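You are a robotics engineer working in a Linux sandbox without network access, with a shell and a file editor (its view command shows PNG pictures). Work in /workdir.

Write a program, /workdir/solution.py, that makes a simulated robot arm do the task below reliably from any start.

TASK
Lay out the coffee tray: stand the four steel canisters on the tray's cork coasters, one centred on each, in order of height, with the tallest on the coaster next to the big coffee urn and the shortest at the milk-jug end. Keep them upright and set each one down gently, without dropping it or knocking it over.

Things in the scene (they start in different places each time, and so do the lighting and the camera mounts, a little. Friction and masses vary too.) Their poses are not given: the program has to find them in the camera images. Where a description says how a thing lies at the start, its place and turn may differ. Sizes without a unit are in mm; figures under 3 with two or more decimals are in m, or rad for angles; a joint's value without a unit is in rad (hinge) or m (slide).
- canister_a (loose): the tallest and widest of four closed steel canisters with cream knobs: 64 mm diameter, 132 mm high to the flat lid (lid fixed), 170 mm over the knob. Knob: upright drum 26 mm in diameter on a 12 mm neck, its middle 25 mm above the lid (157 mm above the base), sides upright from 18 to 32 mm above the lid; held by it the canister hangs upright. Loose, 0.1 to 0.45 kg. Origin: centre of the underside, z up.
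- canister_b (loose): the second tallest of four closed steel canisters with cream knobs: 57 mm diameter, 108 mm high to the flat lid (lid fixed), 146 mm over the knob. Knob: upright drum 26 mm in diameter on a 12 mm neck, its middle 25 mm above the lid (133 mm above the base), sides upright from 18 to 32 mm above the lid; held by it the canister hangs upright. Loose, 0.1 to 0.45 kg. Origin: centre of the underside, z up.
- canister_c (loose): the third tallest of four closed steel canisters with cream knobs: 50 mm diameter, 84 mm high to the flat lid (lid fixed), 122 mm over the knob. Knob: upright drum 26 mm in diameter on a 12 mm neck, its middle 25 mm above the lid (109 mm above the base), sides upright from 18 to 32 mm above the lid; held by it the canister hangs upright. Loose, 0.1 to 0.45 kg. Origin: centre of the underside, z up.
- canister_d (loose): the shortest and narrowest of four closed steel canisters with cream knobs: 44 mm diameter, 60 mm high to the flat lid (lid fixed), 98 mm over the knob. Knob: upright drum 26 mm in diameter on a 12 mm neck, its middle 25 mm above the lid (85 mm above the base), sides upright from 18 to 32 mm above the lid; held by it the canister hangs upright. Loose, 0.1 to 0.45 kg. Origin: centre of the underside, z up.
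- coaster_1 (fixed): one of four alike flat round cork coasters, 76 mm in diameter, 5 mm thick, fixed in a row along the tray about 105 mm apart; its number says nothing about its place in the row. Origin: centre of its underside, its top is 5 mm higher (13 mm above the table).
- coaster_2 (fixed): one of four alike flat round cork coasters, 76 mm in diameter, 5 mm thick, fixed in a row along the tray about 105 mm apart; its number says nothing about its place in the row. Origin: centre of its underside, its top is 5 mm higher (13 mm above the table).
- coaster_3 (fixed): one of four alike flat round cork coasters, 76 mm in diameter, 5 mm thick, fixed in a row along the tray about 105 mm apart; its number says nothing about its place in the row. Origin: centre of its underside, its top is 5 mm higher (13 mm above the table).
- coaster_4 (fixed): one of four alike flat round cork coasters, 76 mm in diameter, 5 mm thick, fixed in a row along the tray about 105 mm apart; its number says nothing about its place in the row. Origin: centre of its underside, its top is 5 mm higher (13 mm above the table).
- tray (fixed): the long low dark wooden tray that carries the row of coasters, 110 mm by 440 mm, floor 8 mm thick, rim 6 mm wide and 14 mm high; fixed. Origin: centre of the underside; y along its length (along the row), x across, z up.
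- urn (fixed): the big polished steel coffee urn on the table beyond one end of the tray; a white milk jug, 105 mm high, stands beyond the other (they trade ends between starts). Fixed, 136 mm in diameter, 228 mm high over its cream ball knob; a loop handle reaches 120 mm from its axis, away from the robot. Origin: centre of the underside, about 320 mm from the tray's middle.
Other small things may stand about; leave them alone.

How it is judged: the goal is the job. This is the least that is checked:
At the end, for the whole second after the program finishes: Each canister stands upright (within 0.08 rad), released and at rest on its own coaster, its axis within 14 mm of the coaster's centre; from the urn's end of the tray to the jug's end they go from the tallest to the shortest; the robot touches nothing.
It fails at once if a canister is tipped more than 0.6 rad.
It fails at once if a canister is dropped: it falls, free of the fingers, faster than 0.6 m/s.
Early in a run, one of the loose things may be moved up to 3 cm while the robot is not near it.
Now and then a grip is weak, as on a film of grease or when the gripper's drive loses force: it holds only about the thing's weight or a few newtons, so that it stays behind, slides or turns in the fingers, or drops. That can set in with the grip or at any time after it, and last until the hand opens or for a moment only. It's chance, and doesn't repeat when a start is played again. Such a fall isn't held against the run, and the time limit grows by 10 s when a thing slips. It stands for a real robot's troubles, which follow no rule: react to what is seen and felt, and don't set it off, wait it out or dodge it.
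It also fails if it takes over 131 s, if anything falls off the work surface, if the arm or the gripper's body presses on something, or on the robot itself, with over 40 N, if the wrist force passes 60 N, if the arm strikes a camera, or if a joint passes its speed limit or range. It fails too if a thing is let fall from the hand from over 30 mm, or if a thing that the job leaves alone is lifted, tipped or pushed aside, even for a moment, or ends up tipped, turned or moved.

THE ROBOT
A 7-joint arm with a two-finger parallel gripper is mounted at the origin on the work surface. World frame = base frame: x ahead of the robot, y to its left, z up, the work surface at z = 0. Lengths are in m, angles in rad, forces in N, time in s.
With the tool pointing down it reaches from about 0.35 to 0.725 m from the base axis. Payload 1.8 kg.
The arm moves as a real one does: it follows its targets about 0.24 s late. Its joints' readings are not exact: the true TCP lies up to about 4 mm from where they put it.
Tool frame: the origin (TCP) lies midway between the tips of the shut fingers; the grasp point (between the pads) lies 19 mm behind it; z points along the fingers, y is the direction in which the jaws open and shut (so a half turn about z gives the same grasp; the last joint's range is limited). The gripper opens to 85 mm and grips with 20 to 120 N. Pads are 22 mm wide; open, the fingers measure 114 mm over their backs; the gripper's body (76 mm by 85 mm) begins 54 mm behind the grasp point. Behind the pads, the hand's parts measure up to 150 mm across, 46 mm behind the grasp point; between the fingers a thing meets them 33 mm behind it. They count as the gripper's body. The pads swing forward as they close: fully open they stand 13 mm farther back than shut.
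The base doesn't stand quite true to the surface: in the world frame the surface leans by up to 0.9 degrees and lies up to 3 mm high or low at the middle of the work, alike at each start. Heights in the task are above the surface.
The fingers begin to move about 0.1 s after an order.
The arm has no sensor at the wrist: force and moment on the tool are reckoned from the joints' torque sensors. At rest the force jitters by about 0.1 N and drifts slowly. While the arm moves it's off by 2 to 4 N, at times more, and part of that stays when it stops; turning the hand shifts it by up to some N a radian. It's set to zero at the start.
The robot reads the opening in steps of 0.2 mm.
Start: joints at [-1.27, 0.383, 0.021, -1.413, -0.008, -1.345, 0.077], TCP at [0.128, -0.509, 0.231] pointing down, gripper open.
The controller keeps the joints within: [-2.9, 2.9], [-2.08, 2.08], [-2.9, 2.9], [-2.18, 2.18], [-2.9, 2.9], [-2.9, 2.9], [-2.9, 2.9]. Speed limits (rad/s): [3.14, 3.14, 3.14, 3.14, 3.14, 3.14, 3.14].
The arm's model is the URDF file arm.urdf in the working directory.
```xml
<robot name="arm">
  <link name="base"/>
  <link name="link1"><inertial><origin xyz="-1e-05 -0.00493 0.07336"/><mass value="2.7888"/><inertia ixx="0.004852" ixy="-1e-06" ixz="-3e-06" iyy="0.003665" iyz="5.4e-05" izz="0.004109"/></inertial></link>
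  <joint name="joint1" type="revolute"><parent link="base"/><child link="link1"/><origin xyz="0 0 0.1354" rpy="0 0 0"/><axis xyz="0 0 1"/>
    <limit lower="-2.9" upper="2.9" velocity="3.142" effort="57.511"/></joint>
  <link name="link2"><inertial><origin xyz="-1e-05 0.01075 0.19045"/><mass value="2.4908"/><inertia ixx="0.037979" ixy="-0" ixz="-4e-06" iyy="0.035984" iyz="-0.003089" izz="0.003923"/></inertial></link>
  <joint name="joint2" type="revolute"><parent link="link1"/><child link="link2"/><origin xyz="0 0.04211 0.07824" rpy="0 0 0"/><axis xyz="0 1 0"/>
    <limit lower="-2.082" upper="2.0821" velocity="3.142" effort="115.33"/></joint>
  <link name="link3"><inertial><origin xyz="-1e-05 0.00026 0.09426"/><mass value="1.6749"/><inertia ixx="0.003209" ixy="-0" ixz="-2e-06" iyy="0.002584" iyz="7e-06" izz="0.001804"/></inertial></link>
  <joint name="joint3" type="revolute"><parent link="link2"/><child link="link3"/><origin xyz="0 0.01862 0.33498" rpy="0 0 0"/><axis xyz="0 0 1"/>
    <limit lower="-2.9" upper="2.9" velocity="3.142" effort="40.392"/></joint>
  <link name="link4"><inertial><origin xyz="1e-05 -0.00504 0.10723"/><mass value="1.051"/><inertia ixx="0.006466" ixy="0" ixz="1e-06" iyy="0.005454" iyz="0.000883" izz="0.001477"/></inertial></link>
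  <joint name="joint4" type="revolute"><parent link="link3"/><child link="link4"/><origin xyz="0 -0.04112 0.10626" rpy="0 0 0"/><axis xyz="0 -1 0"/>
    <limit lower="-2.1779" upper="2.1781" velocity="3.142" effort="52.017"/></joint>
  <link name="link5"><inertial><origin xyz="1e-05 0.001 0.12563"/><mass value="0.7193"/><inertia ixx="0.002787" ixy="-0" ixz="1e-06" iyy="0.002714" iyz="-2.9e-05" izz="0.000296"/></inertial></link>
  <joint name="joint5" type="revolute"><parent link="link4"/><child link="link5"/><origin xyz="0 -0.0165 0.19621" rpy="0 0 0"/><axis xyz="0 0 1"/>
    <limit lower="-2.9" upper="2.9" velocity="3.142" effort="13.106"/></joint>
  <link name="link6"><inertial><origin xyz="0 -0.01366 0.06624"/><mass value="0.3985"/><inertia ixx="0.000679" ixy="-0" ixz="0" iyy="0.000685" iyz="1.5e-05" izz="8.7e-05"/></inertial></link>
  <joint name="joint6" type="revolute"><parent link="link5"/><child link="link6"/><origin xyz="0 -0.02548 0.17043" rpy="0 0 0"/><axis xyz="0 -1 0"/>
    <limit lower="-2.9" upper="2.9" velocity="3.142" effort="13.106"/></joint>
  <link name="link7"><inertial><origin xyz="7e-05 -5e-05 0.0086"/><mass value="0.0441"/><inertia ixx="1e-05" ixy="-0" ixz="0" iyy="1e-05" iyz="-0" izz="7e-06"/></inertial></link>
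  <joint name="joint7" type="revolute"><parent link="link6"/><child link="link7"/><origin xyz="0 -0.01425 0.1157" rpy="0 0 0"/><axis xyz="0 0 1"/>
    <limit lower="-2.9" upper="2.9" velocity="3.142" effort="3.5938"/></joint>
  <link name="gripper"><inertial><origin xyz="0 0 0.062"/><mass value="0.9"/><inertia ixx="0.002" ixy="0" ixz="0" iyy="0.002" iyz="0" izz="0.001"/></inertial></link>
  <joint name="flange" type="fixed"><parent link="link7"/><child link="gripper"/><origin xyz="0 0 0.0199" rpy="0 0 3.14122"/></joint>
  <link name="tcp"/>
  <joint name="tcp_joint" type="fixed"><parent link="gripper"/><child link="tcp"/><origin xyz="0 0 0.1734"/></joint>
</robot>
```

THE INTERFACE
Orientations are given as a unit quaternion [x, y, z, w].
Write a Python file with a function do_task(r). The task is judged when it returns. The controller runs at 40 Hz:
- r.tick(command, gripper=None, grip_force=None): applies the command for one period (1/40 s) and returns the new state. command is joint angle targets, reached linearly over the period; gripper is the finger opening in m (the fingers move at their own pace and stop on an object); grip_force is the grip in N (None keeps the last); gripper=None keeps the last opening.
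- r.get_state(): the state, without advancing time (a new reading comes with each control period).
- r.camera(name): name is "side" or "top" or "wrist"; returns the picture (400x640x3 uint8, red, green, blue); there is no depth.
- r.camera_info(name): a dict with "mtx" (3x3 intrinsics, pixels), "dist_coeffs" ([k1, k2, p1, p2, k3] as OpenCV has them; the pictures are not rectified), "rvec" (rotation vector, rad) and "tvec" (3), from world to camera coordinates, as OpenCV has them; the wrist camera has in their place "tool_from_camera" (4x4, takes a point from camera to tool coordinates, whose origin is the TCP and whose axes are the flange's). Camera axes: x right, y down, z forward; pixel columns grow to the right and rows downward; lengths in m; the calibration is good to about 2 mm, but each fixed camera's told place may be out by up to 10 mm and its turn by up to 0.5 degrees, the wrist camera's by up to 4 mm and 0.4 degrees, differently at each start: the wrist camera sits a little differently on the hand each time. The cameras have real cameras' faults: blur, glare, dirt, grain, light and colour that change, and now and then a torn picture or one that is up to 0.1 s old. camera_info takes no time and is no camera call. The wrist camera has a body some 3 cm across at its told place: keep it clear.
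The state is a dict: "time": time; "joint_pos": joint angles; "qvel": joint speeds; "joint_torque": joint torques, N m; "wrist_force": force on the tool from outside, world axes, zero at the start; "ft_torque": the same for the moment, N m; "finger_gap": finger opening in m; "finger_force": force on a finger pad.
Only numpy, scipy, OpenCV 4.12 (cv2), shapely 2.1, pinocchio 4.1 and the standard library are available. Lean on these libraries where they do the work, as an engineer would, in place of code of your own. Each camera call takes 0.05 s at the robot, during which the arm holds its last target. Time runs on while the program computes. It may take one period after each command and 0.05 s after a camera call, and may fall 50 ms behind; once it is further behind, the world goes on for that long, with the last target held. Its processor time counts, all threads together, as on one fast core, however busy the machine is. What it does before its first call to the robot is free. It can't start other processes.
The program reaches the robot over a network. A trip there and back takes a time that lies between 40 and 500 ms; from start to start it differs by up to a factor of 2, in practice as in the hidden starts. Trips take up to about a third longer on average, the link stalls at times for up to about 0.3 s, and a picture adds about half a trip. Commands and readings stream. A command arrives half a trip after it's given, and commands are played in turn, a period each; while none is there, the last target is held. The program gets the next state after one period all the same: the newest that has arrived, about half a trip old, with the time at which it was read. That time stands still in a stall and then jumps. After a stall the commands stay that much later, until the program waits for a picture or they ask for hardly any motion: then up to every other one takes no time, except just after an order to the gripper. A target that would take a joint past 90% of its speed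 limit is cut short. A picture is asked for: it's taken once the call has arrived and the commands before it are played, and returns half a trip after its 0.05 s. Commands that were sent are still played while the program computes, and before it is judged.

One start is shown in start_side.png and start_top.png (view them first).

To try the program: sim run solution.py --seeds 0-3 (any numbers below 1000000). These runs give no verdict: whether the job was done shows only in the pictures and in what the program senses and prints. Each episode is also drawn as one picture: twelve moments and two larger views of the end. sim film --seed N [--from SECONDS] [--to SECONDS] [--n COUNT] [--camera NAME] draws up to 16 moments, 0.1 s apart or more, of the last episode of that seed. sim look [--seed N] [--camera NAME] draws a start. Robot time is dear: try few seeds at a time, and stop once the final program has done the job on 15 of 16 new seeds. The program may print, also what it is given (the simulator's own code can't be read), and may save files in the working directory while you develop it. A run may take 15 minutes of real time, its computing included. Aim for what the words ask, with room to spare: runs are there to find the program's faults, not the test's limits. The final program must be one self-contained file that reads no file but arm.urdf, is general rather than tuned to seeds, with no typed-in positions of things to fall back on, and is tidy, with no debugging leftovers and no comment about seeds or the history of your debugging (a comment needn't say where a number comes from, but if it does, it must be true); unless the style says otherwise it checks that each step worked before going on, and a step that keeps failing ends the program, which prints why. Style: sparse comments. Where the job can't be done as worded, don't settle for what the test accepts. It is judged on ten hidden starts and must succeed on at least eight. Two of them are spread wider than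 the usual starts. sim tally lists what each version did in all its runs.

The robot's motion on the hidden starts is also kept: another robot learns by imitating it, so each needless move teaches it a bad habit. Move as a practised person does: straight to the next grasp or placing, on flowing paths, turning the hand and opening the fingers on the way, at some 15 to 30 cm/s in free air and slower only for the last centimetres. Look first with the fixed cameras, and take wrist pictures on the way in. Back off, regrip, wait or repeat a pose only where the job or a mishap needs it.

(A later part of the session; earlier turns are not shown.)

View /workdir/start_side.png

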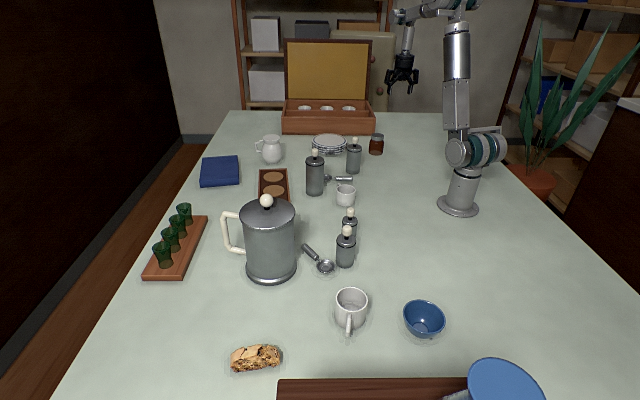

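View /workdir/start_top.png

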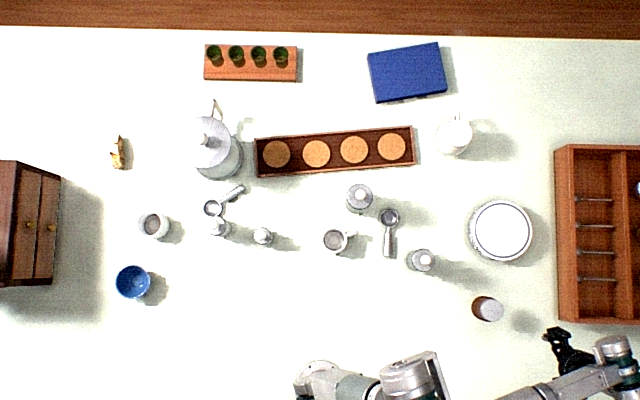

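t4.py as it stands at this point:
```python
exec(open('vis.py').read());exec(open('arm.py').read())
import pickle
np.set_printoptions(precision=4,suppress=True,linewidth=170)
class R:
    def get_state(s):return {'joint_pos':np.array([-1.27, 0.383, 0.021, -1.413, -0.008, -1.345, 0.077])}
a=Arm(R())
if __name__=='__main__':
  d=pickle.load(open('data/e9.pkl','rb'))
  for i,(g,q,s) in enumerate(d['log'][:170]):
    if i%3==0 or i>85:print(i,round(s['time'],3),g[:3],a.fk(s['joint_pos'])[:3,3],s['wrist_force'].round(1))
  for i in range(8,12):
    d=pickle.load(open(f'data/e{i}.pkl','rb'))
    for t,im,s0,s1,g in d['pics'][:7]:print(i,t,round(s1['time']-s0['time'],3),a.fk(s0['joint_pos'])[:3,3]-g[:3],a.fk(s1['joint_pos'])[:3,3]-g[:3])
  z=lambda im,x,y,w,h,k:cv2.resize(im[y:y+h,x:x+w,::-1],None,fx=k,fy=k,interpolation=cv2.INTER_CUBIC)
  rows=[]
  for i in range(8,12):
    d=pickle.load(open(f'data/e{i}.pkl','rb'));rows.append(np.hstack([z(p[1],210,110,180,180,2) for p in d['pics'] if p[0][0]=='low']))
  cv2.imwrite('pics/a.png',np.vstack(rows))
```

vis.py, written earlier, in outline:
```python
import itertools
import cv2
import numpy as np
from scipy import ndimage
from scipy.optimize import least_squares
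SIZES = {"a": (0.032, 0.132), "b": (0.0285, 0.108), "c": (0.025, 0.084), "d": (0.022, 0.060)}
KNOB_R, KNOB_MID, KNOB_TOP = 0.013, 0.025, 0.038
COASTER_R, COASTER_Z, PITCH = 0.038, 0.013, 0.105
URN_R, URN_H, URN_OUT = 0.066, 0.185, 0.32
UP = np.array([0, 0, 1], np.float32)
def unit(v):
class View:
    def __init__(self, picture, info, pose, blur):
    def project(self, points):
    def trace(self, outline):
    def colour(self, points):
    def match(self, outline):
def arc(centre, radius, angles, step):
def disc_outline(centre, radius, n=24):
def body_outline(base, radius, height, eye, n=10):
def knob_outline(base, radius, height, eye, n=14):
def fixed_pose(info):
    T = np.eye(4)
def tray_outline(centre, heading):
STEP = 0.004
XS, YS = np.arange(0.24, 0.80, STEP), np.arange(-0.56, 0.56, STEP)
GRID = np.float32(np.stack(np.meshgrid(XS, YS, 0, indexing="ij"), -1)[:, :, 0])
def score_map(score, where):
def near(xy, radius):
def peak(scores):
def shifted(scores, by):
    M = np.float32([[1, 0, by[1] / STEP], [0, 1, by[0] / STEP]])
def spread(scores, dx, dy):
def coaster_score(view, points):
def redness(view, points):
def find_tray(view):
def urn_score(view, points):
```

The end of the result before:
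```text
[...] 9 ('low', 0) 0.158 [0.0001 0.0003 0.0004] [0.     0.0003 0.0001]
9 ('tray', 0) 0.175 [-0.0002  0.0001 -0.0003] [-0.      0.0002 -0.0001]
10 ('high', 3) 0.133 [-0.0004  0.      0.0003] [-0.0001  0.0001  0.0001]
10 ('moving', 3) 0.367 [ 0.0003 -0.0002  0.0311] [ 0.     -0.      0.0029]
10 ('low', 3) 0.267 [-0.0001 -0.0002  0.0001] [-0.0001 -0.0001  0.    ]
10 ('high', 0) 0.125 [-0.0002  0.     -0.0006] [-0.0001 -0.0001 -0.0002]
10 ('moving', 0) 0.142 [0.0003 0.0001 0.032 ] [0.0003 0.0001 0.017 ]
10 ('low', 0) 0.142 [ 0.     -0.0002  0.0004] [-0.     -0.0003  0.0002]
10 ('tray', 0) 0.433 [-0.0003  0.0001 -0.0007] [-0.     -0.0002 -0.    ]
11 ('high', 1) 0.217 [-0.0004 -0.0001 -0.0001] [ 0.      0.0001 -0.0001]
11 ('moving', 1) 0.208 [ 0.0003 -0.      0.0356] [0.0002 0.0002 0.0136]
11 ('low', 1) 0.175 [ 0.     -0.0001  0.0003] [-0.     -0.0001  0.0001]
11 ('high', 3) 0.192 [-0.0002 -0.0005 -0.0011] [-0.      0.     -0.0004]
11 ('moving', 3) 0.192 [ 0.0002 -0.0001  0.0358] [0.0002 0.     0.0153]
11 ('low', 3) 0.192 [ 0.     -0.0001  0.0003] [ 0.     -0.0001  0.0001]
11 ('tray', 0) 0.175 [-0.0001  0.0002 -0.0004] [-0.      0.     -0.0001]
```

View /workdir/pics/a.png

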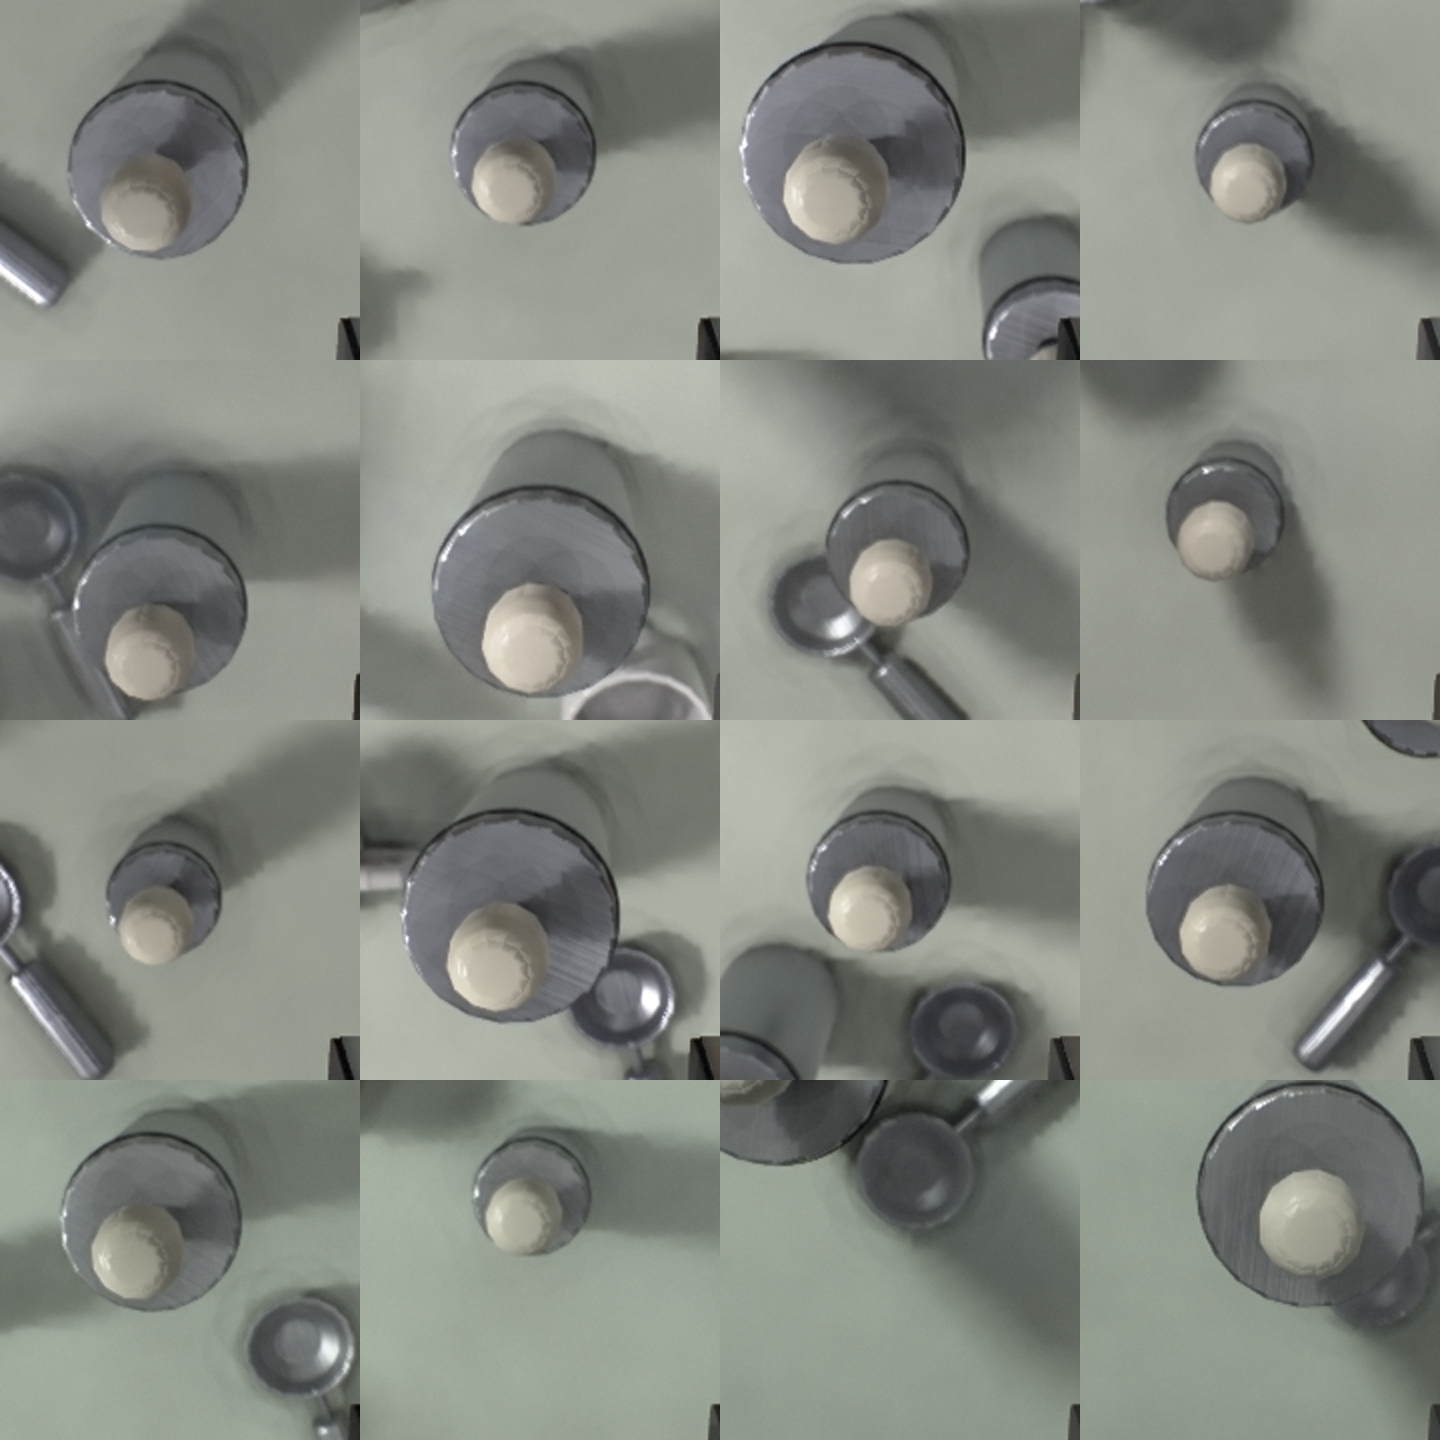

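```bash
cd /workdir; cat > t5.py <<'E'
from t4 import *
from scipy.optimize import minimize
import time
def field(v,mix,blur):
    g=cv2.GaussianBlur(v.rgb@np.float32(mix),(0,0),blur)
    grad=np.dstack([cv2.Scharr(g,-1,1,0),cv2.Scharr(g,-1,0,1)])/32
    size=np.hypot(grad[...,0],grad[...,1])
    floor=.3+2*np.median(size[::4,::4])+1.*cv2.blur(size,(9,9))
    return grad/np.hypot(size,floor)[...,None]
def sc(v,P,s,dr=0):
    v.edges=v.E1;A=v.match(body_outline(P+(s[1]-.012)*UP,s[0]+dr,.010,v.eye,16))
    v.edges=v.E2;B=v.match(knob_outline(P,1,s[1],v.eye,20))
    return A,B
if __name__=='__main__':
 for i in range(8,12):
  d=pickle.load(open(f'data/e{i}.pkl','rb'));I=d['wrist_info']
  for (t,k),im,s0,s1,g in d['pics']:
    v=View(im,I,a.fk(s1['joint_pos'])@I['tool_from_camera'],1.2)
    if t=='tray':
        s,ce,al,co=find_tray(v);o=[]
        for c,_ in co:
            f=lambda p:-coaster_score(v,np.float32([p/1000]))[0];x0=np.r_[c,0]*1000
            o.append(minimize(f,x0,method='Nelder-Mead',options=dict(initial_simplex=np.vstack([x0,x0+np.diag([1,1,3])]),xatol=.1,fatol=1)).x.round(1))
        print('tray',s,*o);continue
    v.E1=field(v,[-.5,3,-1.5],1.3);v.E2=field(v,[2.5,0,-2],1.3)
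    G=np.float32(np.stack(np.meshgrid(np.arange(-.05,.05,.002),np.arange(-.05,.05,.002),0),-1).reshape(-1,3)+np.r_[g[:2],0])
    S=np.array([sum(sc(v,G,s)) for s in SIZES.values()]);kk,j=np.unravel_index(S.argmax(),S.shape);s=list(SIZES.values())[kk]
    o=[]
    for w in((1,1),(1,0),(0,1)):
      f=lambda p:-np.dot(w,sc(v,np.float32([p/1000]),s))[0];x0=G[j]*1000.
      r=minimize(f,x0,method='Nelder-Mead',options=dict(initial_simplex=np.vstack([x0,x0+np.diag([1,1,3])]),xatol=.1,fatol=1));o+=[r.x.round(1),round(-r.fun,2)]
    print(i,t[:3],k,kk,S.max(1).round(2),*o,round(s1['time']-s0['time'],2))
E
python t5.py
```

```text
8 hig 1 1 [0.27 0.78 0.46 0.34] [ 345.1 -295.     8.8] 0.9 [ 344.9 -295.     6.4] 0.54 [ 341.8 -287.9  -19.4] 0.49 0.15
8 mov 1 1 [0.2  0.74 0.38 0.37] [ 344.  -294.9   -4.1] 0.86 [ 344.2 -295.4   -1.9] 0.54 [ 340.9 -288.8  -23.9] 0.5 0.16
8 low 1 1 [0.2  0.66 0.43 0.36] [ 343.9 -294.8    3.7] 0.82 [ 344.1 -295.3    6.6] 0.5 [ 340.9 -288.8  -13.4] 0.49 0.15
8 hig 2 2 [0.21 0.37 0.75 0.39] [444.8 -20.    7.7] 0.89 [445.7 -20.3  13.6] 0.52 [439.8 -17.7 -15.4] 0.48 0.15
8 mov 2 2 [0.17 0.27 0.68 0.38] [444.6 -19.9  -2.1] 0.79 [445.5 -20.1   4.3] 0.5 [438.9 -17.2 -22.7] 0.48 0.14
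8 low 2 2 [0.18 0.23 0.61 0.42] [444.4 -19.9   5.7] 0.74 [445.4 -20.   10.8] 0.47 [438.8 -17.1 -13.9] 0.49 0.16
tray 1.0580016 [ 670.5 -131.4   -0.6] [655.9 -30.4   0.1] [644.7  76.3  -1. ] [633.8 188.4  -1.7]
8 hig 0 0 [0.72 0.46 0.37 0.29] [523.5  54.9   5.9] 0.89 [523.9  54.7   6.8] 0.52 [518.6  57.4 -15.5] 0.47 0.15
8 mov 0 0 [0.64 0.43 0.26 0.27] [523.2  54.8  -5.9] 0.86 [523.6  54.7  -4. ] 0.53 [519.1  56.8 -19.3] 0.47 0.21
8 low 0 0 [0.65 0.29 0.23 0.28] [523.2  54.7   3.6] 0.84 [523.5  54.7   4.7] 0.53 [519.   56.4  -8.5] 0.46 0.15
8 hig 3 3 [0.16 0.25 0.43 0.53] [374.1 363.9   4.2] 0.58 [377.1 366.   22.4] 0.41 [357.7 358.2 -68.9] 0.5 0.15
8 mov 3 3 [0.13 0.24 0.33 0.5 ] [374.7 364.1  -0.8] 0.54 [376.9 365.3  12.5] 0.38 [374.4 363.3   1.8] 0.3 0.23
8 low 3 3 [0.12 0.23 0.31 0.49] [374.4 364.3   4.9] 0.53 [376.2 365.6  16. ] 0.36 [365.4 360.3 -28.1] 0.46 0.14
9 hig 1 1 [0.32 0.5  0.39 0.37] [ 443.4 -214.     2.1] 0.56 [ 443.7 -214.6    2.7] 0.24 [ 438.3 -208.5  -17.6] 0.51 0.17
9 mov 1 1 [0.2  0.47 0.44 0.38] [ 443.3 -213.4   -6.6] 0.59 [ 445.8 -214.6    3.3] 0.28 [ 437.6 -208.3  -22.3] 0.52 0.16
9 low 1 1 [0.24 0.47 0.43 0.31] [ 443.  -213.4    1.6] 0.6 [ 443.3 -213.8    2.2] 0.29 [ 437.2 -207.8  -13. ] 0.52 0.17
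9 hig 0 0 [0.65 0.45 0.33 0.31] [533.1 -23.6   7.1] 0.87 [533.5 -23.6   8.4] 0.51 [526.4 -21.9 -14.4] 0.49 0.17
9 mov 0 0 [0.63 0.4  0.31 0.31] [532.  -23.4  -3.1] 0.78 [532.7 -23.4  -1.2] 0.48 [525.6 -21.8 -18.8] 0.5 0.17
9 low 0 0 [0.56 0.35 0.29 0.26] [531.6 -23.5   3.3] 0.72 [532.1 -23.5   5.6] 0.46 [524.9 -22.  -10.9] 0.5 0.16
tray 1.2405556 [ 691.  -166.3    3.5] [684.6 -73.1  -0.2] [670.5  32.   -0.9] [663.  148.8  -0.8]
9 hig 2 2 [0.19 0.28 0.54 0.45] [481.2 125.7  10.3] 0.68 [482.4 125.9  15.9] 0.33 [472.6 126.  -20.6] 0.48 0.24
9 mov 2 2 [0.16 0.22 0.51 0.42] [480.8 125.4  -0. ] 0.61 [481.8 125.6   4.2] 0.32 [472.7 125.5 -24.4] 0.47 0.17
9 low 2 2 [0.19 0.26 0.51 0.43] [480.2 125.3   6.1] 0.61 [481.1 125.4   9. ] 0.33 [471.9 125.3 -16.4] 0.45 0.17
9 hig 3 3 [0.16 0.26 0.43 0.53] [361.7 282.3  14. ] 0.61 [363.4 282.7  20.6] 0.37 [347.9 280.1 -49.4] 0.51 0.18
9 mov 3 3 [0.12 0.22 0.36 0.51] [362.6 282.2  10.8] 0.57 [363.3 282.4  12.8] 0.34 [348.9 279.9 -44.3] 0.5 0.17
9 low 3 3 [0.14 0.24 0.34 0.45] [360.3 282.1   9.7] 0.49 [362.5 282.2  16.7] 0.32 [347.9 279.4 -35.4] 0.48 0.18
10 hig 3 3 [0.18 0.23 0.4  0.76] [ 364.7 -220.9    3.9] 0.8 [ 365.7 -222.2   15.6] 0.46 [ 360.9 -215.6  -25.7] 0.53 0.13
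10 mov 3 3 [0.19 0.18 0.21 0.48] [ 350.  -211.3  -17.9] 0.77 [ 350.9 -212.1  -14.1] 0.43 [ 344.5 -204.4  -45.2] 0.49 0.37
10 low 3 3 [0.14 0.18 0.27 0.68] [ 349.9 -211.     1.1] 0.76 [ 351.1 -212.     6.7] 0.44 [ 345.  -204.8  -20.7] 0.49 0.27
10 hig 0 0 [0.74 0.47 0.32 0.28] [ 470.7 -103.9    3. ] 0.77 [ 471.4 -104.1    5.8] 0.4 [ 465.9 -100.7  -16.2] 0.48 0.12
10 mov 0 0 [0.55 0.45 0.29 0.25] [ 470.2 -103.7   -5.5] 0.72 [ 470.8 -104.    -2.9] 0.38 [ 465.6 -100.7  -19.8] 0.5 0.14
10 low 0 0 [0.68 0.36 0.23 0.26] [ 470.1 -104.1    1.1] 0.7 [ 470.4 -104.2    2.9] 0.4 [ 465.4 -101.   -12.2] 0.51 0.14
tray 1.0221035 [ 605.8 -210.3   -1.8] [ 619.3 -102.9   -1.8] [628.9   0.9  -2.2] [639.  113.5  -5.1]
10 hig 2 2 [0.24 0.41 0.78 0.44] [491.7 179.3   3.7] 0.95 [492.6 179.4   8.8] 0.56 [486.5 179.5 -18.1] 0.51 0.14
10 mov 2 2 [0.22 0.26 0.61 0.38] [491.6 178.8  -6.6] 0.82 [492.5 179.   -1.2] 0.52 [485.2 178.8 -28.1] 0.5 0.15
10 low 2 2 [0.23 0.26 0.65 0.37] [491.3 178.6   1.8] 0.78 [492.2 178.8   5.3] 0.48 [485.3 178.7 -17.6] 0.48 0.16
10 hig 1 1 [0.37 0.86 0.49 0.37] [400.1 206.3   3.9] 0.96 [401.2 206.6   8.3] 0.57 [393.9 205.7 -19.4] 0.5 0.15
10 mov 1 1 [0.27 0.81 0.41 0.36] [400.4 205.8  -4.2] 0.9 [400.9 206.   -1.3] 0.58 [394.7 204.9 -21.6] 0.51 0.14
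10 low 1 1 [0.29 0.78 0.42 0.35] [400.  205.8   2.6] 0.81 [400.7 206.    4.8] 0.58 [393.3 204.8 -16.7] 0.52 0.14
11 hig 1 1 [0.28 0.63 0.45 0.33] [ 429.7 -196.4    7.3] 0.78 [ 430.  -196.7   10.8] 0.47 [ 425.4 -190.5  -22.1] 0.46 0.22
11 mov 1 1 [0.2  0.58 0.4  0.33] [ 429.3 -196.1   -5.5] 0.74 [ 429.6 -196.3   -3.5] 0.46 [ 425.4 -190.5  -27.1] 0.45 0.21
11 low 1 1 [0.2  0.56 0.4  0.27] [ 429.3 -195.7    3.4] 0.75 [ 429.6 -195.9    5.4] 0.47 [ 425.5 -190.7  -14.5] 0.48 0.17
11 hig 3 3 [0.22 0.24 0.39 0.58] [429.3 -55.8  10.7] 0.66 [430.6 -56.4  20.9] 0.42 [421.8 -51.4 -32.9] 0.47 0.19
11 mov 3 3 [0.11 0.22 0.24 0.49] [428.5 -55.   -2.1] 0.61 [429.4 -55.3   3.6] 0.37 [422.8 -51.5 -31.8] 0.45 0.19
11 low 3 3 [0.12 0.18 0.25 0.54] [428.4 -54.8   6.4] 0.61 [429.1 -55.1  11.2] 0.38 [422.7 -51.1 -22.4] 0.43 0.19
tray 1.06918 [ 574.8 -244.6   -0.5] [ 588.7 -140.4   -4. ] [604.1 -41.4  -3.2] [617.   60.4  -7.3]
11 hig 2 2 [0.16 0.16 0.24 0.2 ] [367.9 199.4 -16.9] 0.28 [368.4 200.  -16.1] 0.22 [357.4 194.1 -80.4] 0.12 0.2
11 mov 2 2 [0.12 0.13 0.22 0.19] [377.2 201.7   4.3] 0.24 [376.1 201.8  -0.6] 0.18 [377.2 200.8   1.2] 0.08 0.2
11 low 2 3 [0.12 0.19 0.19 0.19] [366.3 200.2  -0.7] 0.2 [365.8 202.4   9.4] 0.27 [350.2 190.4 -97.3] 0.13 0.19
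11 hig 0 0 [0.66 0.54 0.44 0.3 ] [387.7 253.8   5.8] 0.84 [388.1 254.    7.5] 0.48 [384.  251.2 -19.3] 0.51 0.18
11 mov 0 0 [0.57 0.48 0.38 0.26] [387.3 253.4  -6.8] 0.77 [387.5 253.6  -5.3] 0.46 [389.3 254.   -3.3] 0.27 0.2
11 low 0 0 [0.54 0.44 0.29 0.21] [387.4 253.4   3.5] 0.78 [387.5 253.5   4.8] 0.5 [384.4 251.2 -11.2] 0.5 0.18
```

```bash
cd /workdir; cat > t6.py <<'E'
from t5 import *
def knob2(base,height,eye,core,half,rnd,mid,n=24):
    centre = base + (height + mid) * UP
    ray = unit(np.float32(eye) - centre)[:, None]
    e1 = unit(np.cross(UP, ray));e2 = np.cross(ray, e1)
    a = np.float32((np.arange(n) + 0.25) * 2 * np.pi / n)[:, None]
    normal = np.cos(a) * e1 + np.sin(a) * e2
    return centre[:, None] + core*unit(normal * (1 - UP)) + half*np.sign(normal) * UP + rnd * normal,(np.cos(a) * e2 - np.sin(a) * e1)*.003
ims=[]
for i in range(8,12):
  d=pickle.load(open(f'data/e{i}.pkl','rb'));I=d['wrist_info']
  for (t,k),im,s0,s1,g in d['pics']:
    if t!='low' or (i,k)==(11,2):continue
    v=View(im,I,a.fk(s1['joint_pos'])@I['tool_from_camera'],1.2);s=list(SIZES.values())[k]
    v.E1=field(v,[-.5,3,-1.5],1.3);v.E2=field(v,[2.5,0,-2],1.3)
    G=np.float32(np.stack(np.meshgrid(np.arange(-.05,.05,.002),np.arange(-.05,.05,.002),0),-1).reshape(-1,3)+np.r_[g[:2],0])
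    x0=np.r_[G[sum(sc(v,G,s)).argmax()][:2]*1000.,0];o=[]
    for E,fn in((v.E1,lambda P,dr:body_outline(P+(s[1]-.012)*UP,s[0]+dr,.010,v.eye,16)),(v.E2,lambda P,dr:knob2(P,s[1],v.eye,.007+dr,.007,.006,.025)),(v.E2,lambda P,dr:knob2(P,s[1],v.eye,.005+dr,.005,.007,.025))):
      v.edges=E;f=lambda p:-v.match(fn(np.float32([[p[0]/1000,p[1]/1000,0]]),p[2]/1000))[0]
      r=minimize(f,x0,method='Nelder-Mead',options=dict(initial_simplex=np.vstack([x0,x0+np.diag([1,1,.5])]),xatol=.03,fatol=1));o+=[r.x.round(1),round(-r.fun,2)]
    print(i,k,*o)
E
python t6.py
```

```text
8 1 [ 343.1 -293.8    0.8] 0.51 [ 343.2 -292.8   -0.9] 0.49 [ 343.  -292.7    0.6] 0.49
8 2 [442.7 -18.9   1.1] 0.47 [442.8 -18.7  -0.9] 0.48 [442.7 -18.7   0.6] 0.49
8 0 [522.2  55.2   0.7] 0.53 [521.8  55.6  -0.7] 0.46 [521.6  55.6   0.8] 0.47
8 3 [372.3 363.4   1.3] 0.36 [372.8 364.4  -1.4] 0.46 [372.9 364.2   0.2] 0.47
9 1 [ 442.4 -213.5    0.1] 0.28 [ 441.9 -211.8   -0.9] 0.52 [ 441.7 -211.8    0.7] 0.53
9 0 [530.1 -23.1   0.8] 0.46 [529.6 -22.9  -0.8] 0.5 [529.5 -23.    0.7] 0.52
9 2 [478.3 125.3   0.9] 0.33 [477.7 125.6  -0.9] 0.45 [477.6 125.5   0.6] 0.46
9 3 [357.9 281.    1.4] 0.32 [358.8 282.2  -1.7] 0.48 [358.7 281.9  -0.2] 0.48
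10 3 [ 349.7 -210.6    0.5] 0.44 [ 349.8 -210.    -1.1] 0.49 [ 349.7 -210.     0.3] 0.48
10 0 [ 469.6 -103.7    0.5] 0.4 [ 469.6 -103.5   -0.9] 0.51 [ 469.3 -103.4    0.6] 0.52
10 2 [490.7 178.8   0.5] 0.48 [491.1 178.8  -1. ] 0.48 [490.8 178.7   0.4] 0.49
10 1 [399.3 205.8   0.6] 0.58 [399.1 205.6  -1. ] 0.51 [399.1 205.6   0.5] 0.53
11 1 [ 428.5 -194.4    0.9] 0.47 [ 428.6 -193.9   -0.9] 0.48 [ 428.4 -193.9    0.5] 0.49
11 3 [427.1 -54.    0.8] 0.38 [427.6 -53.5  -1.1] 0.43 [427.4 -53.5   0.2] 0.44
11 0 [386.8 252.9   0.7] 0.5 [386.6 252.9  -0.8] 0.49 [386.4 252.7   0.5] 0.5
```

```bash
cd /workdir; cat > t7.py <<'E'
from vis import *
import pickle
def ray(I,px):
    T=fixed_pose(I);return T[:3,3],unit(T[:3,:3]@np.linalg.solve(I['mtx'],[*px,1]))
def tri(i,pt,ps):
    d=pickle.load(open(f'data/s{i}.pkl','rb'));(a,u),(b,v)=ray(d['top_info'],pt),ray(d['side_info'],ps)
    t=np.linalg.lstsq(np.c_[u,-v],b-a,rcond=None)[0];return (a+u*t[0]).round(3)
print('cup',tri(19,(327,236),(339,196)),tri(23,(344,258),(362,180)),tri(0,(299,241),(356,207)),tri(1,(339,247),(356,188)))
print('mug',tri(19,(137,249),(370,312)),tri(0,(131,243),(376,312)),tri(1,(121,226),(353,324)),tri(12,(136,215),(345,303)))
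print('jar',tri(0,(470,280),(372,145)),tri(19,(463,343),(399,146)))
print('jug',tri(19,(440,161),(285,144)),tri(12,(161,135),(256,270)))
E
python t7.py
```

```text
cup [ 0.41  -0.024  0.05 ] [ 0.32  -0.076  0.044] [0.389 0.045 0.043] [ 0.36  -0.039  0.055]
mug [0.373 0.473 0.069] [0.387 0.479 0.069] [0.425 0.534 0.078] [0.45  0.478 0.07 ]
jar [ 0.283 -0.395  0.071] [ 0.14  -0.369  0.087]
jug [ 0.604 -0.317  0.106] [0.656 0.411 0.103]
```

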